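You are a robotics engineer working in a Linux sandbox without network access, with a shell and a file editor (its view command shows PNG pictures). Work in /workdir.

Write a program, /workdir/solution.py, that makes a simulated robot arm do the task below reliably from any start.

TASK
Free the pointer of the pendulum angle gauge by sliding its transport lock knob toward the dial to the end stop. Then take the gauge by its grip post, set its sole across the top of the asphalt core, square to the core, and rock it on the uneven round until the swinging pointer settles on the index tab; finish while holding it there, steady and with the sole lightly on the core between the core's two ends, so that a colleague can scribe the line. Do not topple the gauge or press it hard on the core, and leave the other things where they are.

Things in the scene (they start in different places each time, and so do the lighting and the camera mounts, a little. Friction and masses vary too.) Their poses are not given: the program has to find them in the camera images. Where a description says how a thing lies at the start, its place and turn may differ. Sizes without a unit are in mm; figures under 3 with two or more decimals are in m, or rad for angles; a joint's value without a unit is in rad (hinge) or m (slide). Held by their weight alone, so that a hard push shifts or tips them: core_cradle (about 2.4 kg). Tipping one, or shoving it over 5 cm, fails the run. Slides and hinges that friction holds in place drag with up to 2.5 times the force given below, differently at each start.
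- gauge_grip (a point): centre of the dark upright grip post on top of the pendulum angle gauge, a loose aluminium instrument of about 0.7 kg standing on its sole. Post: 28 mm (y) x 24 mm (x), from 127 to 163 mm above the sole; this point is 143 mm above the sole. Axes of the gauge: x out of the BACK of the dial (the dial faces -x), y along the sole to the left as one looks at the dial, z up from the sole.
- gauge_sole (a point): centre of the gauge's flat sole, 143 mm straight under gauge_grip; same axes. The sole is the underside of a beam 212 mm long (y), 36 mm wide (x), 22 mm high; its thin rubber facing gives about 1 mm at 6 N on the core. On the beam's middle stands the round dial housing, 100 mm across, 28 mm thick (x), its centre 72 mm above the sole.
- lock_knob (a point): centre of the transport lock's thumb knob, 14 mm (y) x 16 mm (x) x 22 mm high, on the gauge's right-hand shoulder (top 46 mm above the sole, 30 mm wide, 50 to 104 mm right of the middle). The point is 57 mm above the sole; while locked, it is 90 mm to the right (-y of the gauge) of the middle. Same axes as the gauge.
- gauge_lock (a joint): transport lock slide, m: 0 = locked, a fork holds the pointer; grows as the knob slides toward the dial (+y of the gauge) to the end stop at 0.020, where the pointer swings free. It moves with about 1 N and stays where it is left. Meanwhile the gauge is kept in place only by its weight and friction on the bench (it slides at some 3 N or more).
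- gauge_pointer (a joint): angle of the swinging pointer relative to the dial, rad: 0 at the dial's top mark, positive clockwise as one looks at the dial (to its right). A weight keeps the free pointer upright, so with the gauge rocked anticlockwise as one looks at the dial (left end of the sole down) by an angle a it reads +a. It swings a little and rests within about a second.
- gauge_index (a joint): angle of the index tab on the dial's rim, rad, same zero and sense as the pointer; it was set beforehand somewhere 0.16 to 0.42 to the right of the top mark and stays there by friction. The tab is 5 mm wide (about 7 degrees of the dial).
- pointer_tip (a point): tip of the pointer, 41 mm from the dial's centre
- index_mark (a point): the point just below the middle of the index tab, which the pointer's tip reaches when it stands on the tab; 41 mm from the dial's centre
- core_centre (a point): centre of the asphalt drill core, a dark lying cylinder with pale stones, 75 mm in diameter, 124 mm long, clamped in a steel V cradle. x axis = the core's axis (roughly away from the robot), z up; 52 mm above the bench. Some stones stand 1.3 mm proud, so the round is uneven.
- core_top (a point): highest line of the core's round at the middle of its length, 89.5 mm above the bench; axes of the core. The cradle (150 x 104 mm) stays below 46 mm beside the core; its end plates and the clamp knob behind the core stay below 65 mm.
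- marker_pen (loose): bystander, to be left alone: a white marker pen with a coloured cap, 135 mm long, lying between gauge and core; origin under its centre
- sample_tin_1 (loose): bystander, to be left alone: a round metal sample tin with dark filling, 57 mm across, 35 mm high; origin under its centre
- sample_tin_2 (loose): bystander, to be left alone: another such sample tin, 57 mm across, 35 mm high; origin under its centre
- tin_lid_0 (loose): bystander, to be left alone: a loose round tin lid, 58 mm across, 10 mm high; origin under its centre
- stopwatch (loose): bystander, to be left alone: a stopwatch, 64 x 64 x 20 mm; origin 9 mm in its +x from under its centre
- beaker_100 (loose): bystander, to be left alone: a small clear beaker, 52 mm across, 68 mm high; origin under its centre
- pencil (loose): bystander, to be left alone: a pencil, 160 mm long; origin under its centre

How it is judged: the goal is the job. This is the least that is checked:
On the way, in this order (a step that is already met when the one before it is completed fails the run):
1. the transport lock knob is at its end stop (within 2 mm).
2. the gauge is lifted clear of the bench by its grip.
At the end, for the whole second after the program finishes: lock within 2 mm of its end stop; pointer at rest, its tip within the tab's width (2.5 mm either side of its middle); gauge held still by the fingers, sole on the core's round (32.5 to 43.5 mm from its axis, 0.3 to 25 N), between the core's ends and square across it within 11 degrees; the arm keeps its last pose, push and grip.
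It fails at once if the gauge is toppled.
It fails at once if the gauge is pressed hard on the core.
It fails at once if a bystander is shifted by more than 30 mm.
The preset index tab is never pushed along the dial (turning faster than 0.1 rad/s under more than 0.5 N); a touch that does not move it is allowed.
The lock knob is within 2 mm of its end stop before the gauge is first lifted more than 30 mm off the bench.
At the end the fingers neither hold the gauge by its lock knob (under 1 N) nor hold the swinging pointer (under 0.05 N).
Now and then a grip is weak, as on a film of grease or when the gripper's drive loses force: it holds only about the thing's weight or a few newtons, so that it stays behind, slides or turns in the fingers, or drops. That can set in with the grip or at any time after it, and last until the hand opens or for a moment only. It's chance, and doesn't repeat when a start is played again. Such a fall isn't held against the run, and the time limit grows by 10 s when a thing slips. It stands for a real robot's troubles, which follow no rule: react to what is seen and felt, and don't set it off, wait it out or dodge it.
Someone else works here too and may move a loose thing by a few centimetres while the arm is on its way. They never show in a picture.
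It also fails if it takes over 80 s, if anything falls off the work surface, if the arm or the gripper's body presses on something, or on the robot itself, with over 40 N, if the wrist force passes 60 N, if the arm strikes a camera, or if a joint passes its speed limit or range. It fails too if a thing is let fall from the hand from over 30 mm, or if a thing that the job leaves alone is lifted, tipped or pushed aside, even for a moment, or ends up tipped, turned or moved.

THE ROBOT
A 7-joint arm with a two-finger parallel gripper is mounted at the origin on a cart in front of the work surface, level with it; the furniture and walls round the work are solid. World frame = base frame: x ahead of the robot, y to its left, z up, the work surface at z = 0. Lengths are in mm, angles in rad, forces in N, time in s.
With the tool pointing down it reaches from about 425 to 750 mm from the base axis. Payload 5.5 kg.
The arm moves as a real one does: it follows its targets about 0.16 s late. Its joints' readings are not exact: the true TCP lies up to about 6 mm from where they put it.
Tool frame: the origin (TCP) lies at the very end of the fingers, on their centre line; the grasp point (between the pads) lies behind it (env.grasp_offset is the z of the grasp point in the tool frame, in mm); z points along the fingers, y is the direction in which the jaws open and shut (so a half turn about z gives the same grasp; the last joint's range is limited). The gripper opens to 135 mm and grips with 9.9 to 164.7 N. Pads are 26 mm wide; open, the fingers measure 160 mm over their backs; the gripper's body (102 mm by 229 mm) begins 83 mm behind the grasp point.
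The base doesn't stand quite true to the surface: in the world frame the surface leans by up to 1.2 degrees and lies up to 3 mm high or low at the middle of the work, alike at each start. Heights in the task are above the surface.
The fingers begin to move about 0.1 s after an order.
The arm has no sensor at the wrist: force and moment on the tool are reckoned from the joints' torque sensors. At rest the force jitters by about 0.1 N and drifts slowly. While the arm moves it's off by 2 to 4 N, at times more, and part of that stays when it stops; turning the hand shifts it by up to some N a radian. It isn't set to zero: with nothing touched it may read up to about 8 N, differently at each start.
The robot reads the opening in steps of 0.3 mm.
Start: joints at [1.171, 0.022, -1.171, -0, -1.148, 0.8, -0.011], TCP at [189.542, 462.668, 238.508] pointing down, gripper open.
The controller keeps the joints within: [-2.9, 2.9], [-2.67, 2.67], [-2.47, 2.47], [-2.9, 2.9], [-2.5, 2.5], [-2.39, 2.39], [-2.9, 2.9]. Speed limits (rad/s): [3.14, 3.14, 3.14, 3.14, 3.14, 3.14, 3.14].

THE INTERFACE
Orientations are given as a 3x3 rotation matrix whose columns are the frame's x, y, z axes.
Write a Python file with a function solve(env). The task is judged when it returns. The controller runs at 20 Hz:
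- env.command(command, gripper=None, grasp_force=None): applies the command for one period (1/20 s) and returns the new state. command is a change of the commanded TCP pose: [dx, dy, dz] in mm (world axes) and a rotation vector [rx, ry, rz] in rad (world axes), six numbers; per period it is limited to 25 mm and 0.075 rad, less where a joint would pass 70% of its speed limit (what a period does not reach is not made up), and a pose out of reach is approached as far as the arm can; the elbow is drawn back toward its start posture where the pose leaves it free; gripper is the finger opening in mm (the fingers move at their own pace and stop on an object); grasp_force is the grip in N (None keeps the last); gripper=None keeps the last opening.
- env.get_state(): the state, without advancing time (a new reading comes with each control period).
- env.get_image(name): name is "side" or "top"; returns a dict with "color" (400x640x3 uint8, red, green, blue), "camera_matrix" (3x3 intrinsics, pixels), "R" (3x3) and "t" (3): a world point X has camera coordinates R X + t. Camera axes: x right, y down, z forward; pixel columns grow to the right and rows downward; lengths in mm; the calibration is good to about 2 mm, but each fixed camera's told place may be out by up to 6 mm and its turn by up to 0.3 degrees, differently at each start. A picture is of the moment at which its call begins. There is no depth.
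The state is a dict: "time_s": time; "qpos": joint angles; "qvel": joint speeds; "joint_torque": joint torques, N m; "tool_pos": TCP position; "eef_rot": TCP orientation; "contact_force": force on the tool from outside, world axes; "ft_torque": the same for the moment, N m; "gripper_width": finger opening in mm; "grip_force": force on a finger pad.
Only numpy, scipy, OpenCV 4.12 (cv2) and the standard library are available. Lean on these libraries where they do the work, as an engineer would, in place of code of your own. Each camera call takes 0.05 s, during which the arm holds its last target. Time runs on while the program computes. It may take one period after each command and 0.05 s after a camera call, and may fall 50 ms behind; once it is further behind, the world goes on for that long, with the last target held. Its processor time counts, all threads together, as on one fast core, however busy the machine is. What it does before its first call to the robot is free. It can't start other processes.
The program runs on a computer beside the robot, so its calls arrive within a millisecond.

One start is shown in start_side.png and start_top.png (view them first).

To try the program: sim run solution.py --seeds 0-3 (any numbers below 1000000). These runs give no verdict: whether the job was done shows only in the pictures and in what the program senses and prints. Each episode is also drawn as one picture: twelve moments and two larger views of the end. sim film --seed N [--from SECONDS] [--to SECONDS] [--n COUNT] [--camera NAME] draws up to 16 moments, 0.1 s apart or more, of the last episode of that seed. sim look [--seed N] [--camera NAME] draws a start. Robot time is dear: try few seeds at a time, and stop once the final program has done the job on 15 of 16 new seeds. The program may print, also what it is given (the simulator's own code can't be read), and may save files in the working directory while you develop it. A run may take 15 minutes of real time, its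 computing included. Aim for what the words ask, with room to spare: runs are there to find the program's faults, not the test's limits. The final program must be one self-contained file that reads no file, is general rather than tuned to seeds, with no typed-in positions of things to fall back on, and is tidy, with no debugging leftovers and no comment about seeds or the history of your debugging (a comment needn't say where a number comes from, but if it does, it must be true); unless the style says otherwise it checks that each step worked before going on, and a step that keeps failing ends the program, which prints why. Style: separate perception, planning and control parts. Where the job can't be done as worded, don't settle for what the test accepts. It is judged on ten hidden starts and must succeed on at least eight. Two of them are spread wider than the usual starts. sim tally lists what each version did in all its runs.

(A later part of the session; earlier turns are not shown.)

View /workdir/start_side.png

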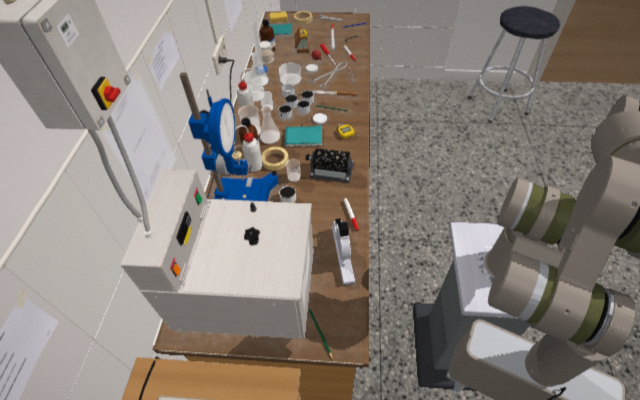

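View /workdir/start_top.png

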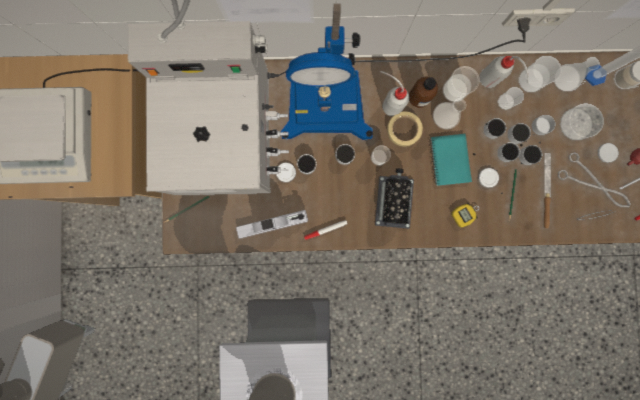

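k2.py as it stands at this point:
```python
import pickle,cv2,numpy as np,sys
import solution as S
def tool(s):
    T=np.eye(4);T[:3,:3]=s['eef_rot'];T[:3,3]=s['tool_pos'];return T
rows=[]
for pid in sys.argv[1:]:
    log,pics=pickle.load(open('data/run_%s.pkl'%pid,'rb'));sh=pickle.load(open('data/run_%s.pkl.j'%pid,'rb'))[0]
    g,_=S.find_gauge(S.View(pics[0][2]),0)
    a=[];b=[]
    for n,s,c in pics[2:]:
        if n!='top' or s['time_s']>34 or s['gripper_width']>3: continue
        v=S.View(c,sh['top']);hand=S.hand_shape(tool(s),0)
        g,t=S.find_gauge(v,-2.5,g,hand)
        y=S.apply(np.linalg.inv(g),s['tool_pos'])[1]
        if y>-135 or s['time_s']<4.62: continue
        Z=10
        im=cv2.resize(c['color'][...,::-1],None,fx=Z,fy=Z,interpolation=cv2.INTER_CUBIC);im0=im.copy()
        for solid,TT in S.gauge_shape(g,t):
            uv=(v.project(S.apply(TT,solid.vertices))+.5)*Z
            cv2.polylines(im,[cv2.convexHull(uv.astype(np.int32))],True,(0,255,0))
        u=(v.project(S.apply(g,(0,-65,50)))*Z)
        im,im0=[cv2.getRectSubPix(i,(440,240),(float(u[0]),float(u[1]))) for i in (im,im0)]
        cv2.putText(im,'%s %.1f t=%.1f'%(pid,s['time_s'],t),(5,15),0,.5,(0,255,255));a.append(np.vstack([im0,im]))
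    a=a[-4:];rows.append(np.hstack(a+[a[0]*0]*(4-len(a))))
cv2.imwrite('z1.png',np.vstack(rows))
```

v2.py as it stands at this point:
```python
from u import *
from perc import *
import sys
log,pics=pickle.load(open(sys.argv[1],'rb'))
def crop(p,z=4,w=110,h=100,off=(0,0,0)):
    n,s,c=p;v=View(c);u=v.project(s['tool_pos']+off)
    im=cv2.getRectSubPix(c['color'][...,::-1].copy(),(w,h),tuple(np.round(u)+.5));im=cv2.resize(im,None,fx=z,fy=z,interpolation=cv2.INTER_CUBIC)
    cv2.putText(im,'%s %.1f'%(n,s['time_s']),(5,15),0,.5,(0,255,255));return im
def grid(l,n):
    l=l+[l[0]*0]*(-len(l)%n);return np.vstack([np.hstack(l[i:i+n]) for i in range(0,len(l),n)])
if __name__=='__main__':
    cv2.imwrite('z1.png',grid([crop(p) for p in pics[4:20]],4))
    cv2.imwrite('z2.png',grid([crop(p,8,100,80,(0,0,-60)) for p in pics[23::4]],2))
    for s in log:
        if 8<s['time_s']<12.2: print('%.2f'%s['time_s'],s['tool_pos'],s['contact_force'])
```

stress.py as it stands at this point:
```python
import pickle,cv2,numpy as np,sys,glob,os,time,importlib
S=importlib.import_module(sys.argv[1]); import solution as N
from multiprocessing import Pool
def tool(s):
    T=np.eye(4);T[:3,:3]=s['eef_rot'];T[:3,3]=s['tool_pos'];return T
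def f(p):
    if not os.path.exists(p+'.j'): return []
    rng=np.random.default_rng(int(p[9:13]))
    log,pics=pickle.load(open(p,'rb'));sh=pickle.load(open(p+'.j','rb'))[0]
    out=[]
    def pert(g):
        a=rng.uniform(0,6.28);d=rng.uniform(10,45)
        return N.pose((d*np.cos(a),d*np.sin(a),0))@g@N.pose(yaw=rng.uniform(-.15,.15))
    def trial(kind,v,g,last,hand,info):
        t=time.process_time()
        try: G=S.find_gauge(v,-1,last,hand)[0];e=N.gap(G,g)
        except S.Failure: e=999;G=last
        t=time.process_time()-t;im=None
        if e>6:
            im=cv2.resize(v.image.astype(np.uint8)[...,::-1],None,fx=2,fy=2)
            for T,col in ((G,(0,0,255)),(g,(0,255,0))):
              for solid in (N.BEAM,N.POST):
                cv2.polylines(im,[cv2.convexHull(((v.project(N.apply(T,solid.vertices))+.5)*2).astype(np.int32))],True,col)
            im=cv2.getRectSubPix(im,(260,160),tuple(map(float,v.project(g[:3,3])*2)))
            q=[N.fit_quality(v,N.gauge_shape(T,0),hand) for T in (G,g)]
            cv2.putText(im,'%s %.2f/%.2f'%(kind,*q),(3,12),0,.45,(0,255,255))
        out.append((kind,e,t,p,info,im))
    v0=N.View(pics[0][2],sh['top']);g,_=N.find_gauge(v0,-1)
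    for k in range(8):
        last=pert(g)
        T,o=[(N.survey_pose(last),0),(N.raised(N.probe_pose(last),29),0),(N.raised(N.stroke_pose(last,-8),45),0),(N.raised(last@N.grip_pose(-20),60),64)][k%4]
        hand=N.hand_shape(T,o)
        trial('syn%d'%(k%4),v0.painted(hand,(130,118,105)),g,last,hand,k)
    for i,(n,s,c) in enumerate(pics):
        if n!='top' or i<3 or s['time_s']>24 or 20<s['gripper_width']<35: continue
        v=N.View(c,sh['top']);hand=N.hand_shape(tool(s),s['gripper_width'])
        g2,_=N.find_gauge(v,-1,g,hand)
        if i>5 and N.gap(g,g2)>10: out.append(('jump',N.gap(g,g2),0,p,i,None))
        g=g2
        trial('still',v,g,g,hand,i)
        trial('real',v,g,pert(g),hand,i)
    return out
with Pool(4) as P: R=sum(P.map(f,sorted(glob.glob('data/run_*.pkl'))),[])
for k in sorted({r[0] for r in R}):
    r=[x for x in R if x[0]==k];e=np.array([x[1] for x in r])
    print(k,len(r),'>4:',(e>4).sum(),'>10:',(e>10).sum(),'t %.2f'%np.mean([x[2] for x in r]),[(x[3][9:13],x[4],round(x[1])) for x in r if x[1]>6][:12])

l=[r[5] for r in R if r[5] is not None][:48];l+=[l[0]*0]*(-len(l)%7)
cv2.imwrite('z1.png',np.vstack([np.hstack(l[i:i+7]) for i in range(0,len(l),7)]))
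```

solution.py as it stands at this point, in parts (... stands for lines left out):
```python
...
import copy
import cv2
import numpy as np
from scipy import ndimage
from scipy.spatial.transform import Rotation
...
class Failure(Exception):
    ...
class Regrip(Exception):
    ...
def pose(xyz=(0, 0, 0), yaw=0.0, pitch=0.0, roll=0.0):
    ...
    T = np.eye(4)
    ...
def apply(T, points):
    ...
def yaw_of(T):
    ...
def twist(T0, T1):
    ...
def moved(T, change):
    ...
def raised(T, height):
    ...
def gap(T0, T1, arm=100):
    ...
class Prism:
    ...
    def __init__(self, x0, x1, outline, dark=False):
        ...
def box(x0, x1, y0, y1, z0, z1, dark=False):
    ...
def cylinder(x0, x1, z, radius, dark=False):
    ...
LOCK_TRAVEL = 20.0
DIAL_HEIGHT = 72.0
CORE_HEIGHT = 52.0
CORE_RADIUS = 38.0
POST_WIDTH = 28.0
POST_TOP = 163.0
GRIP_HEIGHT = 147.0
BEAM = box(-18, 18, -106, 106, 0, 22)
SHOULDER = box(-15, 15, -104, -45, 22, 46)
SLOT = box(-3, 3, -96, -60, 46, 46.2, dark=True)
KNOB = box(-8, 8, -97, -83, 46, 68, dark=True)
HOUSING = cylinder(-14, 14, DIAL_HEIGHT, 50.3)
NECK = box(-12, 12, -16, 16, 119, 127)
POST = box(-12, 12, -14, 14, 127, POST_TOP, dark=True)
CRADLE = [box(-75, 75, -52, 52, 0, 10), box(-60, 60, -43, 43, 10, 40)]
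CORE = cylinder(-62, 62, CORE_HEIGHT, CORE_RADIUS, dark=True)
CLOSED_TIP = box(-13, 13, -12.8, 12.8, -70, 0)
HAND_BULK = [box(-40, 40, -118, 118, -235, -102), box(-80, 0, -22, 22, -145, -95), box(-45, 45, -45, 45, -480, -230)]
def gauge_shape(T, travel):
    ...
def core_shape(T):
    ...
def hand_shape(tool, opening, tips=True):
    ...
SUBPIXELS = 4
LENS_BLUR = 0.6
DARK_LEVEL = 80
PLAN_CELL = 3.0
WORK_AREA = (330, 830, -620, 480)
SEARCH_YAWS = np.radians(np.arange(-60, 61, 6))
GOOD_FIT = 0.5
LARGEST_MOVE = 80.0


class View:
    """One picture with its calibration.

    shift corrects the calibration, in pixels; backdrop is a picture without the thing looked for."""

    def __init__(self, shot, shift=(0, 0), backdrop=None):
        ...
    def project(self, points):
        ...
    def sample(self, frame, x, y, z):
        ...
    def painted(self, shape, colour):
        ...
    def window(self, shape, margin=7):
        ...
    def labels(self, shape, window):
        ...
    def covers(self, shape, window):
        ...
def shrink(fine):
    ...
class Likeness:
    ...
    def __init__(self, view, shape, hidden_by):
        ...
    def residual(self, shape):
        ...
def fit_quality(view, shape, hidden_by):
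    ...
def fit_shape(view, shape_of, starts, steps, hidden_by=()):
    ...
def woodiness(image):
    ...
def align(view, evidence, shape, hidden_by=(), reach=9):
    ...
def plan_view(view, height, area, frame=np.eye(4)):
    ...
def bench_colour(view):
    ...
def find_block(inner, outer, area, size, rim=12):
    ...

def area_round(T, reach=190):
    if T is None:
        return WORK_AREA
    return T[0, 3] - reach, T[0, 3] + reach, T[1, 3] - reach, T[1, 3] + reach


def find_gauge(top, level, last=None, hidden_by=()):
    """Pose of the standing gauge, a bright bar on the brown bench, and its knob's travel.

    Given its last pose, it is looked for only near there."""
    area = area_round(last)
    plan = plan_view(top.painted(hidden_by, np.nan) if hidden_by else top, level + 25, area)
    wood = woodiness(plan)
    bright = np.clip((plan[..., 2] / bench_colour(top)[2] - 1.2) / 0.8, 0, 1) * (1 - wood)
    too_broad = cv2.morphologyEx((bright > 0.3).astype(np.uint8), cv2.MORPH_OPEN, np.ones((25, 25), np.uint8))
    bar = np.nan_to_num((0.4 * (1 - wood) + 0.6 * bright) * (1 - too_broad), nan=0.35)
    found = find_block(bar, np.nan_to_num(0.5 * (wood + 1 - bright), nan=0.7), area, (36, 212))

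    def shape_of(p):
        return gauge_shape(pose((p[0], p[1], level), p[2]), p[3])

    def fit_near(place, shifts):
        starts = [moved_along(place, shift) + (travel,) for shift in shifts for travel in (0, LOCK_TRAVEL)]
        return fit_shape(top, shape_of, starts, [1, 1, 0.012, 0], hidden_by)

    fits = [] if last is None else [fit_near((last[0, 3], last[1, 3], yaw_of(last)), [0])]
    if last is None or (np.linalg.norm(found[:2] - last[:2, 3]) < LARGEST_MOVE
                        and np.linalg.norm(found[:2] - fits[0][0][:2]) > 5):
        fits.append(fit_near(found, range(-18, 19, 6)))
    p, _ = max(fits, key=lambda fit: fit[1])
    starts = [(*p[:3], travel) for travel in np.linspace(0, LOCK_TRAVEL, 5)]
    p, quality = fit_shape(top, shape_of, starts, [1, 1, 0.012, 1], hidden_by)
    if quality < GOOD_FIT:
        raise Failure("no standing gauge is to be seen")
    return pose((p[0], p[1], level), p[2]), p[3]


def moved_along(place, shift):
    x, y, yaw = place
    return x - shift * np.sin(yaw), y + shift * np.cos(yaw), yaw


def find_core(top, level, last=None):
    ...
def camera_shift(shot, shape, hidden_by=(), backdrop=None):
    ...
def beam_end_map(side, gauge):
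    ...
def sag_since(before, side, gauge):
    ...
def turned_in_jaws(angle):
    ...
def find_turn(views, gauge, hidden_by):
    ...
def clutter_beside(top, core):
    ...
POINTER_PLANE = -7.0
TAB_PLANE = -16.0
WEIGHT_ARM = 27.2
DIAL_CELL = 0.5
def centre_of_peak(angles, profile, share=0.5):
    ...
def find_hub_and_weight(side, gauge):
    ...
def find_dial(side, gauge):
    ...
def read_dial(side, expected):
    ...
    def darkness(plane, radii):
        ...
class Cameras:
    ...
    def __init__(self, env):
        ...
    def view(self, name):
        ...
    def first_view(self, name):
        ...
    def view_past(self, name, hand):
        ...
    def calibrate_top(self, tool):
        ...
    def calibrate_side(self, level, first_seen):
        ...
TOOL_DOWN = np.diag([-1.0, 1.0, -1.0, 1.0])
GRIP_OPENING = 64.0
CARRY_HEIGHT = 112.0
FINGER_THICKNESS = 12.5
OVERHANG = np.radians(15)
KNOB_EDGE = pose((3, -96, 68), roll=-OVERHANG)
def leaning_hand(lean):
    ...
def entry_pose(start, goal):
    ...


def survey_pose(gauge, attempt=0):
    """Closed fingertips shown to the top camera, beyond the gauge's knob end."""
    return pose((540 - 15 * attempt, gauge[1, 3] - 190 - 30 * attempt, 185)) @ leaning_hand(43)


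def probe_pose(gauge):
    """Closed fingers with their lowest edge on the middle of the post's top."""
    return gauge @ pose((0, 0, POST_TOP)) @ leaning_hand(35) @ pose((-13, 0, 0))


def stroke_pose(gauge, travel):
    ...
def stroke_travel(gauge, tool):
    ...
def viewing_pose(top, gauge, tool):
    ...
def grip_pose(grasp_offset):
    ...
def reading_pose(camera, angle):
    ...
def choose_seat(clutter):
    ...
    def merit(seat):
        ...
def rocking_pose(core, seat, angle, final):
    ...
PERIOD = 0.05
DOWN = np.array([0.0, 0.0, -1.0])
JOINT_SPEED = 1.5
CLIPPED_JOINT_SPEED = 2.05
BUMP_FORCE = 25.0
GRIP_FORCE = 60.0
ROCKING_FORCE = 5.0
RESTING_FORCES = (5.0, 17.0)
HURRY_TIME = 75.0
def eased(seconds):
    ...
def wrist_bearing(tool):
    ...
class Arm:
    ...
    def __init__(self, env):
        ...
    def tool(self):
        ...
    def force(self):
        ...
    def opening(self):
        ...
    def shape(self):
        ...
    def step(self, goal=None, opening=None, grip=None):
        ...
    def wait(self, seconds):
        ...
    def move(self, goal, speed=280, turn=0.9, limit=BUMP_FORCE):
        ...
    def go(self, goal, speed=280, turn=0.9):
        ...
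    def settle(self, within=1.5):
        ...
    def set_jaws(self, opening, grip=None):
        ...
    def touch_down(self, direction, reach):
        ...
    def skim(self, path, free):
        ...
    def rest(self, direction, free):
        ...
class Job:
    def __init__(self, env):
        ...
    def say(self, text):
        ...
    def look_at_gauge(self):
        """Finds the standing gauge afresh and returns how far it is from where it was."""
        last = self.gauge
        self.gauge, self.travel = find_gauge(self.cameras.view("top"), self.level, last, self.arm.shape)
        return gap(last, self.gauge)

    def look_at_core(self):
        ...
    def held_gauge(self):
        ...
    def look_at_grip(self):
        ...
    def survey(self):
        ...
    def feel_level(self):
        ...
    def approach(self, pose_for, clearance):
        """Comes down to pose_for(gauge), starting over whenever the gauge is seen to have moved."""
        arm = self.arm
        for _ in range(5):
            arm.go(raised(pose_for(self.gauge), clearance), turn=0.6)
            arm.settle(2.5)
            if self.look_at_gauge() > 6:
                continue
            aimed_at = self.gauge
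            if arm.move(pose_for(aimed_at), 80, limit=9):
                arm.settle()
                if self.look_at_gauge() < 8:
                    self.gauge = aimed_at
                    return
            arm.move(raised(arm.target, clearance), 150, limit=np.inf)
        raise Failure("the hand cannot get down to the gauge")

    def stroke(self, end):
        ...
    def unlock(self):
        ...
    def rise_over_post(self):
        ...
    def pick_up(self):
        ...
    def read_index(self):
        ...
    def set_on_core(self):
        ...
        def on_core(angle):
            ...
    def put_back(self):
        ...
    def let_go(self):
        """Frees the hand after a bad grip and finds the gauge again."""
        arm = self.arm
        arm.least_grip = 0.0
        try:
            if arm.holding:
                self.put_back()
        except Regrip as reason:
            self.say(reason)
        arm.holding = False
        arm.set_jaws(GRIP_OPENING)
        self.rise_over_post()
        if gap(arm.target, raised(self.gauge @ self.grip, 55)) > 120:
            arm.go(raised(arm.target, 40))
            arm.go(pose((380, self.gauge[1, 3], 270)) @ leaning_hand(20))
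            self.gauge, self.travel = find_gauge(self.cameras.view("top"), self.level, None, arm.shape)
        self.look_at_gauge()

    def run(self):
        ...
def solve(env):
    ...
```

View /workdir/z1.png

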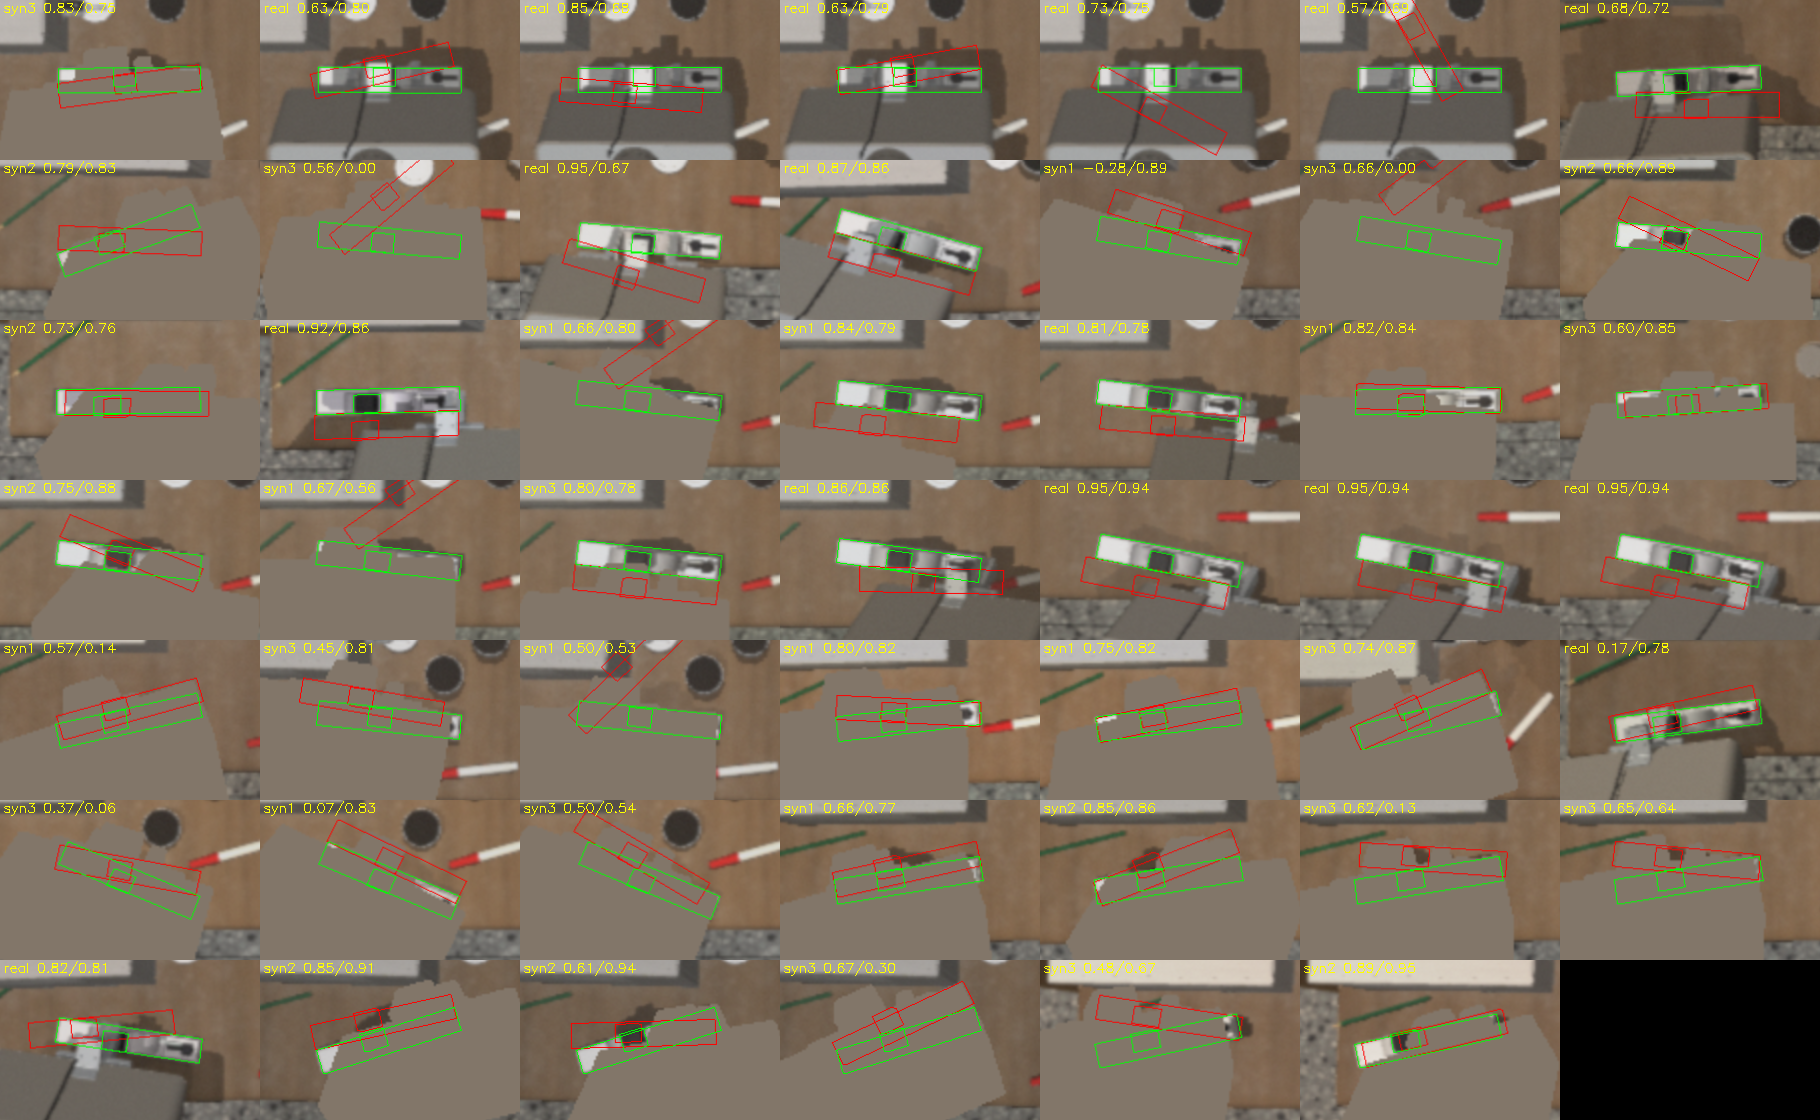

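```bash
cd /workdir && python3 - <<'E'
s=open('solution.py').read()
def rep(a,b):
    global s
    assert s.count(a)==1,a
    s=s.replace(a,b)
a=s.index('def find_gauge(');b=s.index('def moved_along(')
s=s[:a]+'''def exposure(view, shape, hidden_by):
    """Share of a shape that is in sight, and the share of that in which the bench shows instead."""
    low, high = window = view.window(shape)
    inside = view.covers(shape, window) > 0.9
    in_sight = inside & (view.covers(hidden_by, window) < 0.05)
    wood = woodiness(view.image[low[1]:high[1], low[0]:high[0]])[in_sight]
    return in_sight.sum() / (inside.sum() + 1), wood.sum() / (wood.size + 1)


def find_bar(top, level, area, hidden_by):
    """x, y and yaw of what looks most like the gauge's beam: a bright bar on the brown bench."""
    plan = plan_view(top.painted(hidden_by, np.nan) if hidden_by else top, level + 25, area)
    wood = woodiness(plan)
    bright = np.clip((plan[..., 2] / bench_colour(top)[2] - 1.2) / 0.8, 0, 1) * (1 - wood)
    too_broad = cv2.morphologyEx((bright > 0.3).astype(np.uint8), cv2.MORPH_OPEN, np.ones((25, 25), np.uint8))
    bar = np.nan_to_num((0.4 * (1 - wood) + 0.6 * bright) * (1 - too_broad), nan=0.35)
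    return find_block(bar, np.nan_to_num(0.5 * (wood + 1 - bright), nan=0.7), area, (36, 212))


def fit_gauge(top, level, place, shifts, hidden_by):
    """Pose and knob travel of the gauge near a place, and the share of it in sight; None if it is not there."""
    def shape_of(p):
        return gauge_shape(pose((p[0], p[1], level), p[2]), p[3])

    starts = [moved_along(place, shift) + (travel,) for shift in shifts for travel in (0, LOCK_TRAVEL)]
    p, _ = fit_shape(top, shape_of, starts, [1, 1, 0.012, 0], hidden_by)
    starts = [(*p[:3], travel) for travel in np.linspace(0, LOCK_TRAVEL, 5)]
    p, quality = fit_shape(top, shape_of, starts, [1, 1, 0.012, 1], hidden_by)
    in_sight, bench = exposure(top, shape_of(p), hidden_by)
    STAT.append((quality, in_sight, bench))
    if quality < GOOD_FIT or bench > 0.15:
        return None
    return pose((p[0], p[1], level), p[2]), p[3], in_sight
STAT=[]

def find_gauge(top, level, near=None, hidden_by=()):
    """Pose and knob travel of the standing gauge, searched for in a clear view."""
    place = find_bar(top, level, area_round(near), hidden_by)
    found = fit_gauge(top, level, place, range(-18, 19, 6), hidden_by)
    if found is None:
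        raise Failure("no standing gauge is to be seen")
    return found[:2]


def follow_gauge(top, level, last, hidden_by):
    """Pose and knob travel of a gauge that the hand may partly hide, or None if they are in doubt.

    It is believed to have moved only if nearly all of it is in sight."""
    found = fit_gauge(top, level, (last[0, 3], last[1, 3], yaw_of(last)), (-5, 0, 5), hidden_by)
    if found is not None and found[2] > 0.25 and gap(found[0], last) < 6:
        return found[:2]
    place = find_bar(top, level, area_round(last), hidden_by)
    found = fit_gauge(top, level, place, range(-18, 19, 6), hidden_by)
    if found is not None and found[2] > 0.85 and gap(found[0], last) < LARGEST_MOVE:
        return found[:2]
    return None


'''+s[b:]
open('solution.py','w').write(s)
t=open('stress.py').read()
t=t.replace('''        try: G=S.find_gauge(v,-1,last,hand)[0];e=N.gap(G,g)
        except S.Failure: e=999;G=last''','''        S.STAT.clear();G=S.follow_gauge(v,-1,last,hand)
        if G is None: e=-1
        else: G=G[0];e=N.gap(G,g)
        info=(info,)+tuple(np.round(S.STAT[0 if kind=='still' else -1],2).tolist())''')
t=t.replace("g2,_=N.find_gauge(v,-1,g,hand)","g2=N.follow_gauge(v,-1,g,hand)\n        if g2 is None:\n            out.append(('lost',9,0,p,(i,np.round(N.STAT[-2:],2).tolist()),None));g2=N.find_gauge(v,-1,g,hand)\n        g2=g2[0]")
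t=t.replace("print(k,len(r),","print(k,len(r),'doubt',(e<0).sum(),")
t=t.replace("l=[r[5]","a=np.array([r[4][1:] for r in R if r[0]=='still']);print(np.percentile(a,[0,1,5,50,95,99,100],axis=0))\nl=[r[5]")
open('stress.py','w').write(t)
E
python3 stress.py solution
```

```text
multiprocessing.pool.RemoteTraceback: 
"""
Traceback (most recent call last):
  File "/workdir/stress.py", line 41, in f
    out.append(('lost',9,0,p,(i,np.round(N.STAT[-2:],2).tolist()),None));g2=N.find_gauge(v,-1,g,hand)
                                                                            ~~~~~~~~~~~~^^^^^^^^^^^^^
  File "/workdir/solution.py", line 355, in find_gauge
    raise Failure("no standing gauge is to be seen")
solution.Failure: no standing gauge is to be seen
"""

The above exception was the direct cause of the following exception:

Traceback (most recent call last):
  File "/workdir/stress.py", line 48, in <module>
    with Pool(4) as P: R=sum(P.map(f,sorted(glob.glob('data/run_*.pkl'))),[])
                             ~~~~~^^^^^^^^^^^^^^^^^^^^^^^^^^^^^^^^^^^^^^^
solution.Failure: no standing gauge is to be seen
```

```bash
cd /workdir && sed -i 's/;g2=N.find_gauge(v,-1,g,hand)/;continue/' stress.py && python3 stress.py solution
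```

```text
jump 5 doubt 0 >4: 5 >10: 5 t 0.00 [('2287', 7, 22), ('2520', 8, 14), ('2565', 6, 34), ('2966', 8, 19), ('3255', 9, 27)]
lost 49 doubt 0 >4: 49 >10: 0 t 0.00 [('2168', (4, [[0.55, 0.58, 0.77], [0.97, 0.53, 0.0]]), 9), ('2172', (8, [[0.82, 0.1, 0.0], [0.73, 0.52, 0.43]]), 9), ('2172', (9, [[0.77, 0.19, 0.0], [0.69, 0.21, 0.11]]), 9), ('2172', (10, [[0.77, 0.19, 0.0], [0.77, 0.19, 0.0]]), 9), ('2172', (12, [[0.82, 0.11, 0.0], [0.63, 0.58, 0.43]]), 9), ('2172', (13, [[0.79, 0.15, 0.0], [0.73, 0.52, 0.43]]), 9), ('2172', (14, [[0.8, 0.18, 0.0], [0.81, 0.18, 0.0]]), 9), ('2172', (15, [[0.8, 0.18, 0.0], [0.79, 0.18, 0.0]]), 9), ('2287', (4, [[0.83, 0.34, 0.0], [0.91, 0.34, 0.0]]), 9), ('2287', (5, [[0.61, 0.86, 0.53], [0.88, 0.68, 0.0]]), 9), ('2287', (6, [[0.63, 0.86, 0.53], [0.89, 0.68, 0.0]]), 9), ('2517', (4, [[0.7, 0.55, 0.69], [0.91, 0.82, 0.0]]), 9)]
real 292 doubt 193 >4: 0 >10: 0 t 0.42 []
still 292 doubt 0 >4: 0 >10: 0 t 0.08 []
syn0 82 doubt 34 >4: 0 >10: 0 t 0.41 []
syn1 82 doubt 71 >4: 1 >10: 1 t 0.45 [('2958', (5, 0.64, 0.58, 0.0), 30)]
syn2 82 doubt 49 >4: 1 >10: 1 t 0.42 [('2565', (6, 0.62, 0.8, 0.12), 21)]
syn3 82 doubt 75 >4: 0 >10: 0 t 0.44 []
[[0.67   0.28   0.    ]
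 [0.6991 0.2991 0.    ]
 [0.78   0.37   0.    ]
 [0.89   0.69   0.    ]
 [0.95   1.     0.    ]
 [0.9609 1.     0.    ]
 [0.97   1.     0.01  ]]
```

```bash
cd /workdir && python3 - <<'E'
s=open('solution.py').read()
def rep(a,b):
    global s
    assert s.count(a)==1,a
    s=s.replace(a,b)
a=s.index('def fit_gauge(');b=s.index('def moved_along(')
s=s[:a]+'''def fit_gauge(top, level, place, shifts, hidden_by, least_in_sight):
    """Pose and knob travel of the gauge near a place, or None if too little is seen or it is not there."""
    def shape_of(p):
        return gauge_shape(pose((p[0], p[1], level), p[2]), p[3])

    starts = [moved_along(place, shift) + (travel,) for shift in shifts for travel in (0, LOCK_TRAVEL)]
    p, _ = fit_shape(top, shape_of, starts, [1, 1, 0.012, 0], hidden_by)
    starts = [(*p[:3], travel) for travel in np.linspace(0, LOCK_TRAVEL, 5)]
    p, quality = fit_shape(top, shape_of, starts, [1, 1, 0.012, 1], hidden_by)
    in_sight, bench = exposure(top, shape_of(p), hidden_by)
    if quality < GOOD_FIT or in_sight < least_in_sight or bench > 0.08:
        return None
    return pose((p[0], p[1], level), p[2]), p[3]


def search_gauge(top, level, near, hidden_by):
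    place = find_bar(top, level, area_round(near), hidden_by)
    return fit_gauge(top, level, place, range(-18, 19, 6), hidden_by, 0.65)


def find_gauge(top, level, near=None, hidden_by=()):
    """Pose and knob travel of the standing gauge, which has to be in plain view."""
    found = search_gauge(top, level, near, hidden_by)
    if found is None:
        raise Failure("no standing gauge is to be seen")
    return found


def follow_gauge(top, level, last, hidden_by):
    """Pose and knob travel of a gauge that the hand may partly hide, or None if they are in doubt.

    A glimpse is enough to show that it has stayed, but not to show where it has gone."""
    found = fit_gauge(top, level, (last[0, 3], last[1, 3], yaw_of(last)), (-5, 0, 5), hidden_by, 0.08)
    if found is not None and gap(found[0], last) < SMALLEST_MOVE:
        return found
    found = search_gauge(top, level, last, hidden_by)
    return found if found is not None and gap(found[0], last) < LARGEST_MOVE else None


'''+s[b:]
rep('LARGEST_MOVE = 80.0\n','SMALLEST_MOVE = 6.0\nLARGEST_MOVE = 80.0\n')
rep('''def probe_pose(gauge):''','''def aside_pose(gauge):
    """Hand drawn back from the bench, where it hides nothing of the gauge."""
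    return pose((380, gauge[1, 3], 270)) @ leaning_hand(20)


def probe_pose(gauge):''')
rep('''        """Finds the standing gauge afresh and returns how far it is from where it was."""
        last = self.gauge
        self.gauge, self.travel = find_gauge(self.cameras.view("top"), self.level, last, self.arm.shape)
        return gap(last, self.gauge)
''','''        """Finds the standing gauge afresh and returns whether it has stayed where it was.

        If the hand has to step aside for that, it comes back only to a gauge that has stayed."""
        arm, last, tool = self.arm, self.gauge, self.arm.target
        found = follow_gauge(self.cameras.view("top"), self.level, last, arm.shape)
        if found is not None:
            self.gauge, self.travel = found
            return gap(last, self.gauge) < SMALLEST_MOVE
        self.rise_over_post()
        above = arm.target
        self.look_from_aside(last)
        if gap(last, self.gauge) > SMALLEST_MOVE:
            return False
        arm.go(above, turn=0.6)
        arm.go(tool, 80)
        arm.settle()
        return True

    def look_from_aside(self, near):
        arm = self.arm
        self.say("stepping aside to see the gauge")
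        arm.go(aside_pose(self.gauge))
        arm.wait(0.2)
        self.gauge, self.travel = find_gauge(self.cameras.view("top"), self.level, near, arm.shape)
''')
rep("if self.look_at_gauge() > 6:","if not self.look_at_gauge():")
rep("if self.look_at_gauge() < 8:","if self.look_at_gauge():")
rep('''            arm.go(pose((380, self.gauge[1, 3], 270)) @ leaning_hand(20))
            self.gauge, self.travel = find_gauge(self.cameras.view("top"), self.level, None, arm.shape)
        self.look_at_gauge()
''','''            self.look_from_aside(None)
        else:
            self.look_at_gauge()
''')
open('solution.py','w').write(s)
t=open('stress.py').read()
t=t.replace("S.STAT.clear();","").replace("        info=(info,)+tuple(np.round(S.STAT[0 if kind=='still' else -1],2).tolist())\n","").replace("(i,np.round(N.STAT[-2:],2).tolist())","i")
t='\n'.join(l for l in t.split('\n') if not l.startswith('a=np'))
open('stress.py','w').write(t)
E
python3 stress.py solution; cat > first.py <<'E'
import pickle,glob,numpy as np,solution as S
q=[]
for p in sorted(glob.glob('data/run_*.pkl')):
    pics=pickle.load(open(p,'rb'))[1];v=S.View(pics[0][2]);g,t=S.find_gauge(v,0);sh=S.gauge_shape(g,t)
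    c=S.find_core(v,0)
    q.append((S.fit_quality(v,sh,()),S.exposure(v,sh,())[1],t,S.fit_quality(v,S.core_shape(c),()),S.camera_shift(pics[1][2],sh)[1]))
print(np.percentile(q,[0,5,50,100],axis=0).round(2))
E
python3 first.py; ls data | grep -v run_ | head
```

```bash
cd /workdir && python3 k2.py 3473 2929; python3 - data/run_3473.pkl <<E
from v2 import *
for s in log:
    if 16<s['time_s']<19.3 or 23<s['time_s']<26: print('%.2f'%s['time_s'],s['tool_pos'].round(1),np.round(s['contact_force'],1),np.round(s['qvel'],2))
E
```

View /workdir/z1.png

```text
jump 3 doubt 0 >4: 3 >10: 3 t 0.00 [('2520', 8, 14), ('2974', 9, 27), ('3255', 9, 27)]
lost 16 doubt 0 >4: 16 >10: 0 t 0.00 [('2168', 4, 9), ('2287', 4, 9), ('2565', 3, 9), ('2565', 4, 9), ('2974', 4, 9), ('2974', 5, 9), ('2974', 6, 9), ('2974', 7, 9), ('2974', 8, 9), ('3255', 4, 9), ('3255', 5, 9), ('3255', 6, 9)]
real 325 doubt 135 >4: 2 >10: 2 t 0.36 [('2174', 11, 42), ('3257', 5, 22)]
still 325 doubt 0 >4: 0 >10: 0 t 0.07 []
syn0 82 doubt 13 >4: 0 >10: 0 t 0.38 []
syn1 82 doubt 50 >4: 1 >10: 1 t 0.40 [('2958', 5, 30)]
syn2 82 doubt 34 >4: 0 >10: 0 t 0.38 []
syn3 82 doubt 58 >4: 0 >10: 0 t 0.39 []
[[ 0.8   0.   -2.54  0.5   0.68]
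 [ 0.81  0.   -1.51  0.57  0.78]
 [ 0.9   0.   -0.07  0.62  0.87]
 [ 0.94  0.    2.21  0.73  0.95]]
ex1.pkl
start_0_893.pkl
start_10_1015.pkl
start_11_1018.pkl
start_12_1026.pkl
start_13_1029.pkl
start_14_1042.pkl
start_15_1055.pkl
start_1_894.pkl
start_2_953.pkl
```

```text
16.04 [449.1 -36.4  70.5] [ 9.5 -8.5  0.6] [ 0.01  0.04 -0.06 -0.    0.04 -0.04  0.07]
16.09 [449.  -36.   68.7] [10.1 -9.   0.5] [ 0.01  0.03 -0.04  0.    0.03 -0.03  0.05]
16.14 [448.9 -35.7  67.3] [10.5 -8.7  0.9] [ 0.01  0.02 -0.03 -0.    0.02 -0.02  0.04]
16.19 [448.8 -35.4  66.5] [ 9.8 -8.5  0.7] [ 0.01  0.02 -0.02 -0.01  0.01 -0.01  0.02]
16.24 [449.1 -35.6  66.4] [10.  -8.8  0.9] [ 0.01  0.01 -0.01 -0.03  0.   -0.01  0.01]
16.42 [450.1 -35.9  66.9] [10.5 -8.7  0.8] [ 0.    0.   -0.   -0.01 -0.   -0.    0.  ]
16.47 [450.1 -35.9  66.9] [10.5 -8.9  0.9] [ 0.  0.  0. -0. -0. -0.  0.]
16.52 [450.2 -35.8  66.9] [10.4 -9.   0.9] [ 0.    0.01 -0.   -0.    0.    0.    0.  ]
16.57 [450.2 -35.8  66.9] [10.4 -8.8  0.8] [ 0.    0.01 -0.   -0.    0.   -0.    0.01]
16.62 [450.2 -35.9  66.8] [10.4 -8.8  1. ] [ 0.01  0.01  0.   -0.   -0.   -0.    0.01]
16.67 [450.1 -35.9  66.6] [10.6 -8.7  0.8] [ 0.01  0.02  0.   -0.01  0.   -0.    0.01]
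16.72 [450.  -35.9  66.3] [11.2 -8.7  1. ] [ 0.01  0.02 -0.   -0.   -0.   -0.    0.01]
16.77 [449.9 -35.9  65.9] [11.2 -8.9  1.3] [ 0.01  0.03 -0.   -0.    0.    0.    0.01]
16.82 [450.  -35.6  65.5] [12.  -8.9  1. ] [ 0.01  0.03  0.   -0.    0.02 -0.    0.02]
16.87 [450.1 -35.2  65.1] [11.5 -8.8  1.1] [ 0.01  0.03 -0.    0.    0.02  0.    0.02]
16.92 [450.1 -34.9  64.5] [10.8 -8.9  0.4] [ 0.01  0.03 -0.   -0.    0.02  0.    0.02]
16.97 [450.1 -34.6  63.9] [10.7 -8.9  1.2] [ 0.02  0.04 -0.   -0.    0.01  0.    0.02]
17.02 [450.4 -34.   63.7] [10.7 -8.5  0.9] [ 0.01  0.04  0.03 -0.    0.02 -0.    0.02]
17.07 [451.1 -33.   63.8] [10.2 -9.   1. ] [ 0.02  0.05  0.04  0.    0.02 -0.    0.03]
17.12 [451.9 -31.9  64.1] [ 9.  -9.3  1.6] [ 0.02  0.05  0.04 -0.    0.01  0.    0.03]
17.17 [452.5 -30.9  64.2] [ 8.9 -9.6  0.9] [0.02 0.05 0.04 0.   0.02 0.   0.03]
17.22 [453.2 -29.8  64.3] [ 8.4 -9.6  0.8] [ 0.02  0.06  0.04 -0.    0.02  0.    0.03]
17.27 [454.  -28.6  64.3] [ 8.7 -9.4  0.6] [ 0.02  0.05  0.04 -0.    0.03  0.    0.03]
17.32 [454.8 -27.4  64.3] [ 8.7 -9.1  1. ] [ 0.02  0.06  0.04 -0.    0.03  0.    0.03]
17.37 [455.3 -26.4  64.3] [ 9.1 -8.5  0.4] [ 0.02  0.06  0.04 -0.01  0.03  0.04  0.03]
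17.42 [455.6 -26.1  64.5] [ 8.8 -9.4  1.1] [ 0.02  0.06  0.04 -0.01  0.03  0.04  0.04]
17.47 [455.9 -25.8  64.5] [ 8.5 -9.6  1.6] [ 0.02  0.06  0.03 -0.01  0.02  0.03  0.03]
17.52 [456.2 -25.1  64.5] [ 8.8 -9.6  1.5] [ 0.02  0.06  0.04 -0.    0.03  0.03  0.04]
17.57 [456.5 -24.3  64.3] [ 8.4 -9.2  2.5] [ 0.02  0.06  0.03 -0.    0.03  0.02  0.04]
17.62 [456.9 -23.5  64.2] [ 8.4 -9.2  3.5] [ 0.02  0.06  0.04 -0.    0.03  0.02  0.04]
17.67 [457.4 -22.7  64.1] [ 8.1 -9.2  4.6] [ 0.03  0.06  0.04 -0.    0.03  0.02  0.03]
17.72 [457.7 -21.8  64. ] [ 8.5 -9.2  4.2] [0.02 0.06 0.03 0.   0.03 0.02 0.03]
17.77 [458.1 -20.9  63.7] [ 8.9 -9.7  4.4] [0.02 0.06 0.03 0.   0.03 0.02 0.03]
17.82 [458.5 -20.1  63.4] [  9.  -10.1   4.2] [0.02 0.06 0.03 0.   0.03 0.02 0.03]
17.87 [458.8 -19.3  63.2] [ 8.6 -9.8  4.2] [0.02 0.06 0.03 0.   0.03 0.02 0.03]
17.92 [459.1 -18.4  62.9] [  8.1 -10.    4.1] [0.02 0.06 0.03 0.   0.02 0.02 0.03]
17.97 [459.5 -17.6  62.7] [ 7.8 -9.8  4.2] [ 0.02  0.06  0.03 -0.    0.02  0.02  0.03]
18.02 [459.8 -16.8  62.4] [  8.8 -10.3   4.7] [0.02 0.06 0.03 0.   0.02 0.01 0.03]
18.07 [460.2 -16.1  62.2] [  8.3 -10.7   4.2] [0.02 0.05 0.03 0.   0.02 0.01 0.03]
18.12 [460.5 -15.3  62. ] [  8.5 -11.1   4.6] [0.02 0.05 0.03 0.   0.02 0.01 0.03]
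18.17 [460.8 -14.6  61.8] [  8.2 -10.8   4.2] [0.02 0.05 0.02 0.   0.02 0.01 0.03]
18.22 [461.1 -13.9  61.6] [  8.3 -10.4   4. ] [ 0.01  0.05  0.03 -0.    0.02  0.01  0.03]
18.27 [461.4 -13.2  61.4] [ 8.1 -9.9  4.4] [0.01 0.04 0.03 0.   0.02 0.01 0.03]
18.32 [461.7 -12.6  61.2] [ 8.3 -9.7  4.4] [0.01 0.04 0.02 0.   0.02 0.01 0.02]
18.37 [461.9 -12.   61.1] [  7.7 -10.    4.4] [ 0.01  0.04  0.02 -0.    0.01  0.01  0.02]
18.42 [462.1 -11.5  60.9] [ 7.5 -9.6  4.5] [ 0.01  0.04  0.02 -0.    0.02  0.01  0.02]
18.47 [462.4 -11.   60.8] [ 7.6 -9.8  3.8] [ 0.01  0.03  0.02 -0.    0.01  0.01  0.02]
18.52 [462.5 -10.6  60.7] [  7.5 -10.1   3.7] [ 0.01  0.03  0.02 -0.    0.01  0.01  0.02]
18.57 [462.7 -10.2  60.6] [  7.4 -10.3   3.5] [ 0.01  0.02  0.01 -0.    0.01  0.    0.01]
18.62 [462.8  -9.9  60.5] [  7.2 -10.3   3.9] [ 0.    0.02  0.01 -0.    0.01  0.    0.01]
18.67 [463.   -9.7  60.5] [ 6.8 -9.6  3.2] [ 0.    0.02  0.01 -0.01  0.    0.    0.01]
18.72 [463.2  -9.7  60.6] [ 6.8 -9.7  2.3] [ 0.    0.01  0.   -0.01  0.   -0.    0.01]
18.77 [463.3  -9.7  60.6] [  6.9 -10.    2.6] [0.   0.01 0.01 0.   0.   0.   0.  ]
18.82 [463.3  -9.7  60.5] [  6.8 -10.2   2.9] [ 0.    0.01  0.    0.   -0.   -0.    0.  ]
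18.87 [463.4  -9.6  60.5] [  6.8 -10.1   2.7] [ 0.  0.  0. -0.  0.  0.  0.]
18.92 [463.4  -9.6  60.6] [  6.8 -10.    2.7] [-0.  0. -0.  0.  0. -0.  0.]
18.97 [463.4  -9.6  60.6] [  6.9 -10.    2.4] [-0.  0.  0. -0. -0.  0. -0.]
19.02 [463.4  -9.5  60.6] [  6.8 -10.1   2.5] [ 0.  0.  0. -0.  0. -0. -0.]
19.07 [463.4  -9.5  60.6] [ 7.2 -9.9  2.1] [-0.  0. -0.  0. -0. -0.  0.]
19.12 [463.4  -9.5  60.6] [  7.1 -10.1   2. ] [-0. -0. -0.  0. -0.  0. -0.]
19.17 [463.4  -9.5  60.6] [  7.  -10.2   2. ] [-0. -0.  0. -0. -0.  0. -0.]
19.22 [463.4  -9.6  61.1] [ 8.8 -8.7  0.5] [ 0.   -0.07  0.   -0.   -0.05 -0.   -0.1 ]
19.27 [462.9 -10.5  62.9] [ 8.2 -7.7  0.3] [-0.   -0.13 -0.   -0.   -0.1  -0.   -0.11]
23.04 [455.5 -29.4  69. ] [10.3 -7.2  0.7] [-0.    0.02 -0.03 -0.    0.02 -0.02  0.03]
23.09 [455.5 -29.4  68.1] [10.  -7.9  0.4] [ 0.    0.01 -0.02 -0.    0.01 -0.01  0.02]
23.14 [455.5 -29.3  67.7] [10.  -7.7  0. ] [ 0.01  0.01 -0.01 -0.    0.01 -0.01  0.01]
23.36 [455.6 -29.3  67.3] [ 9.5 -7.9 -0.1] [-0. -0. -0.  0.  0.  0.  0.]
23.41 [455.6 -29.3  67.3] [ 9.5 -7.9 -0.1] [ 0. -0. -0. -0. -0. -0.  0.]
23.46 [455.6 -29.3  67.2] [ 9.8 -8.1 -0.1] [-0.  0. -0.  0.  0. -0.  0.]
23.51 [455.6 -29.3  67.1] [ 9.8 -8.  -0. ] [-0.    0.01 -0.   -0.    0.    0.    0.  ]
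23.56 [455.5 -29.3  67. ] [ 9.9 -7.9  0.1] [ 0.    0.01 -0.   -0.    0.01  0.    0.  ]
23.61 [455.5 -29.3  66.7] [ 9.9 -8.  -0.1] [-0.    0.01 -0.   -0.    0.01 -0.    0.01]
23.66 [455.5 -29.1  66.5] [ 9.8 -7.9 -0.1] [ 0.01  0.02  0.   -0.    0.01 -0.    0.01]
23.71 [455.6 -28.9  66.1] [ 9.9 -7.9  0.3] [ 0.01  0.02 -0.    0.    0.01  0.    0.01]
23.76 [455.6 -28.5  65.7] [ 9.4 -7.8  0. ] [ 0.01  0.03  0.   -0.    0.01 -0.    0.02]
23.81 [455.6 -28.1  65.2] [ 9.5 -8.2  0.2] [ 0.01  0.03 -0.    0.    0.02  0.    0.02]
23.86 [455.6 -27.8  64.6] [ 9.4 -8.8  0.1] [0.02 0.04 0.   0.   0.02 0.   0.02]
23.91 [455.7 -27.3  64. ] [ 9.6 -8.7 -0.1] [ 0.01  0.04  0.   -0.    0.02  0.    0.02]
23.96 [455.8 -26.8  63.5] [ 9.7 -8.8 -0.8] [ 0.01  0.04  0.02 -0.    0.02  0.    0.02]
24.01 [456.4 -25.8  63.6] [10.4 -8.7 -0.4] [ 0.02  0.05  0.04  0.    0.02 -0.    0.03]
24.06 [457.3 -24.6  63.8] [10.1 -9.1  0.4] [ 0.02  0.05  0.04 -0.    0.02  0.    0.02]
24.11 [458.1 -23.3  64. ] [ 9.8 -9.6  0.8] [0.02 0.05 0.04 0.   0.03 0.   0.03]
24.16 [459.1 -22.2  64.3] [ 9.9 -8.8  1.2] [ 0.02  0.05  0.04 -0.01  0.03 -0.    0.03]
24.21 [459.9 -21.5  64.7] [ 9.6 -9.   0.7] [ 0.02  0.05  0.04 -0.01  0.03  0.04  0.03]
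24.26 [460.1 -21.1  64.8] [ 9.8 -9.   0.8] [ 0.02  0.06  0.04 -0.    0.02  0.05  0.03]
24.31 [460.2 -20.5  64.8] [ 9.7 -8.7  0.4] [0.02 0.06 0.04 0.   0.02 0.03 0.03]
24.36 [460.5 -19.8  64.7] [ 9.9 -8.7  0.5] [ 0.02  0.06  0.03 -0.    0.03  0.03  0.03]
24.41 [460.8 -19.   64.5] [ 9.8 -8.7  0. ] [0.02 0.06 0.03 0.   0.03 0.03 0.03]
24.46 [461.1 -18.2  64.4] [ 9.3 -8.6  0.5] [0.02 0.06 0.03 0.   0.03 0.02 0.04]
24.51 [461.4 -17.4  64.2] [ 9.8 -8.1  0.8] [ 0.02  0.06  0.03 -0.    0.03  0.03  0.03]
24.56 [461.8 -16.6  64. ] [ 9.2 -8.2  0.6] [ 0.02  0.06  0.03 -0.    0.03  0.02  0.03]
24.61 [462.1 -15.7  63.8] [10.3 -8.4  0.8] [0.02 0.06 0.03 0.   0.03 0.02 0.04]
24.66 [462.5 -14.9  63.6] [10.1 -8.6  0.6] [0.02 0.06 0.03 0.   0.03 0.02 0.03]
24.71 [462.9 -14.   63.3] [10.5 -8.8  0.3] [ 0.02  0.06  0.03 -0.    0.03  0.02  0.04]
24.76 [463.2 -13.1  63.1] [10.1 -8.5  0.3] [ 0.02  0.06  0.04 -0.    0.03  0.02  0.03]
24.81 [463.6 -12.3  62.9] [ 9.7 -8.5  0.1] [0.02 0.06 0.03 0.   0.03 0.02 0.03]
24.86 [463.9 -11.4  62.6] [10.3 -7.9  0.2] [ 0.02  0.06  0.03 -0.    0.03  0.02  0.03]
24.91 [464.3 -10.6  62.4] [10.2 -7.7  0.2] [ 0.02  0.06  0.03 -0.    0.03  0.02  0.03]
24.96 [464.6  -9.8  62.2] [ 9.4 -8.   0.2] [ 0.02  0.06  0.03 -0.    0.03  0.02  0.03]
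25.01 [464.8  -9.3  62. ] [ 8.6 -9.4  1.5] [ 0.02  0.06  0.03 -0.01  0.02  0.03  0.03]
25.06 [465.1  -9.1  62. ] [ 7.9 -9.3  1.6] [ 0.02  0.05  0.03 -0.02  0.02  0.02  0.03]
25.11 [465.6  -8.4  62. ] [ 8.5 -9.6  2.5] [ 0.02  0.05  0.03 -0.    0.03  0.01  0.03]
25.16 [466.1  -7.6  61.9] [ 7.6 -9.   2.7] [ 0.01  0.05  0.03 -0.    0.02  0.01  0.03]
25.21 [466.4  -6.9  61.8] [  8.2 -10.1   3.2] [ 0.01  0.04  0.03 -0.    0.02  0.01  0.03]
25.26 [466.7  -6.3  61.6] [  8.4 -10.3   3.8] [0.01 0.04 0.02 0.   0.02 0.01 0.02]
25.31 [467.   -5.7  61.5] [  8.4 -10.4   3.6] [0.01 0.04 0.02 0.   0.02 0.01 0.02]
25.36 [467.3  -5.   61.3] [  8.3 -11.2   3.6] [0.01 0.03 0.02 0.   0.02 0.01 0.02]
25.41 [467.6  -4.5  61.1] [  8.8 -11.1   3.3] [0.01 0.03 0.02 0.   0.01 0.01 0.01]
25.46 [467.8  -4.   61. ] [  8.8 -10.6   4. ] [0.01 0.03 0.02 0.   0.01 0.01 0.01]
25.51 [467.9  -3.6  60.9] [  9.1 -10.6   3.5] [0.01 0.02 0.01 0.   0.01 0.   0.01]
25.56 [468.1  -3.3  60.8] [  8.9 -10.7   3.8] [ 0.01  0.02  0.01 -0.    0.01  0.    0.01]
25.61 [468.2  -3.1  60.7] [  9.1 -10.7   3.8] [0.01 0.01 0.01 0.   0.   0.   0.01]
25.66 [468.3  -2.9  60.7] [  9.1 -10.5   4.1] [0.   0.01 0.   0.   0.   0.   0.01]
25.71 [468.3  -2.7  60.6] [  9.1 -11.    4.1] [ 0.    0.01  0.    0.   -0.   -0.    0.  ]
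25.76 [468.3  -2.7  60.6] [  8.9 -10.9   4.2] [-0.    0.    0.01  0.   -0.   -0.    0.  ]
25.81 [468.3  -2.6  60.6] [  9.  -10.8   4.3] [ 0.  0.  0. -0.  0.  0.  0.]
25.86 [468.3  -2.6  60.6] [  9.1 -10.9   4.3] [ 0.  0. -0.  0. -0. -0.  0.]
25.91 [468.4  -2.6  60.6] [  8.9 -11.    4.3] [-0.  0.  0. -0.  0. -0.  0.]
25.96 [468.4  -2.6  60.6] [  9.  -10.7   4.3] [-0.  0.  0. -0.  0.  0.  0.]
```

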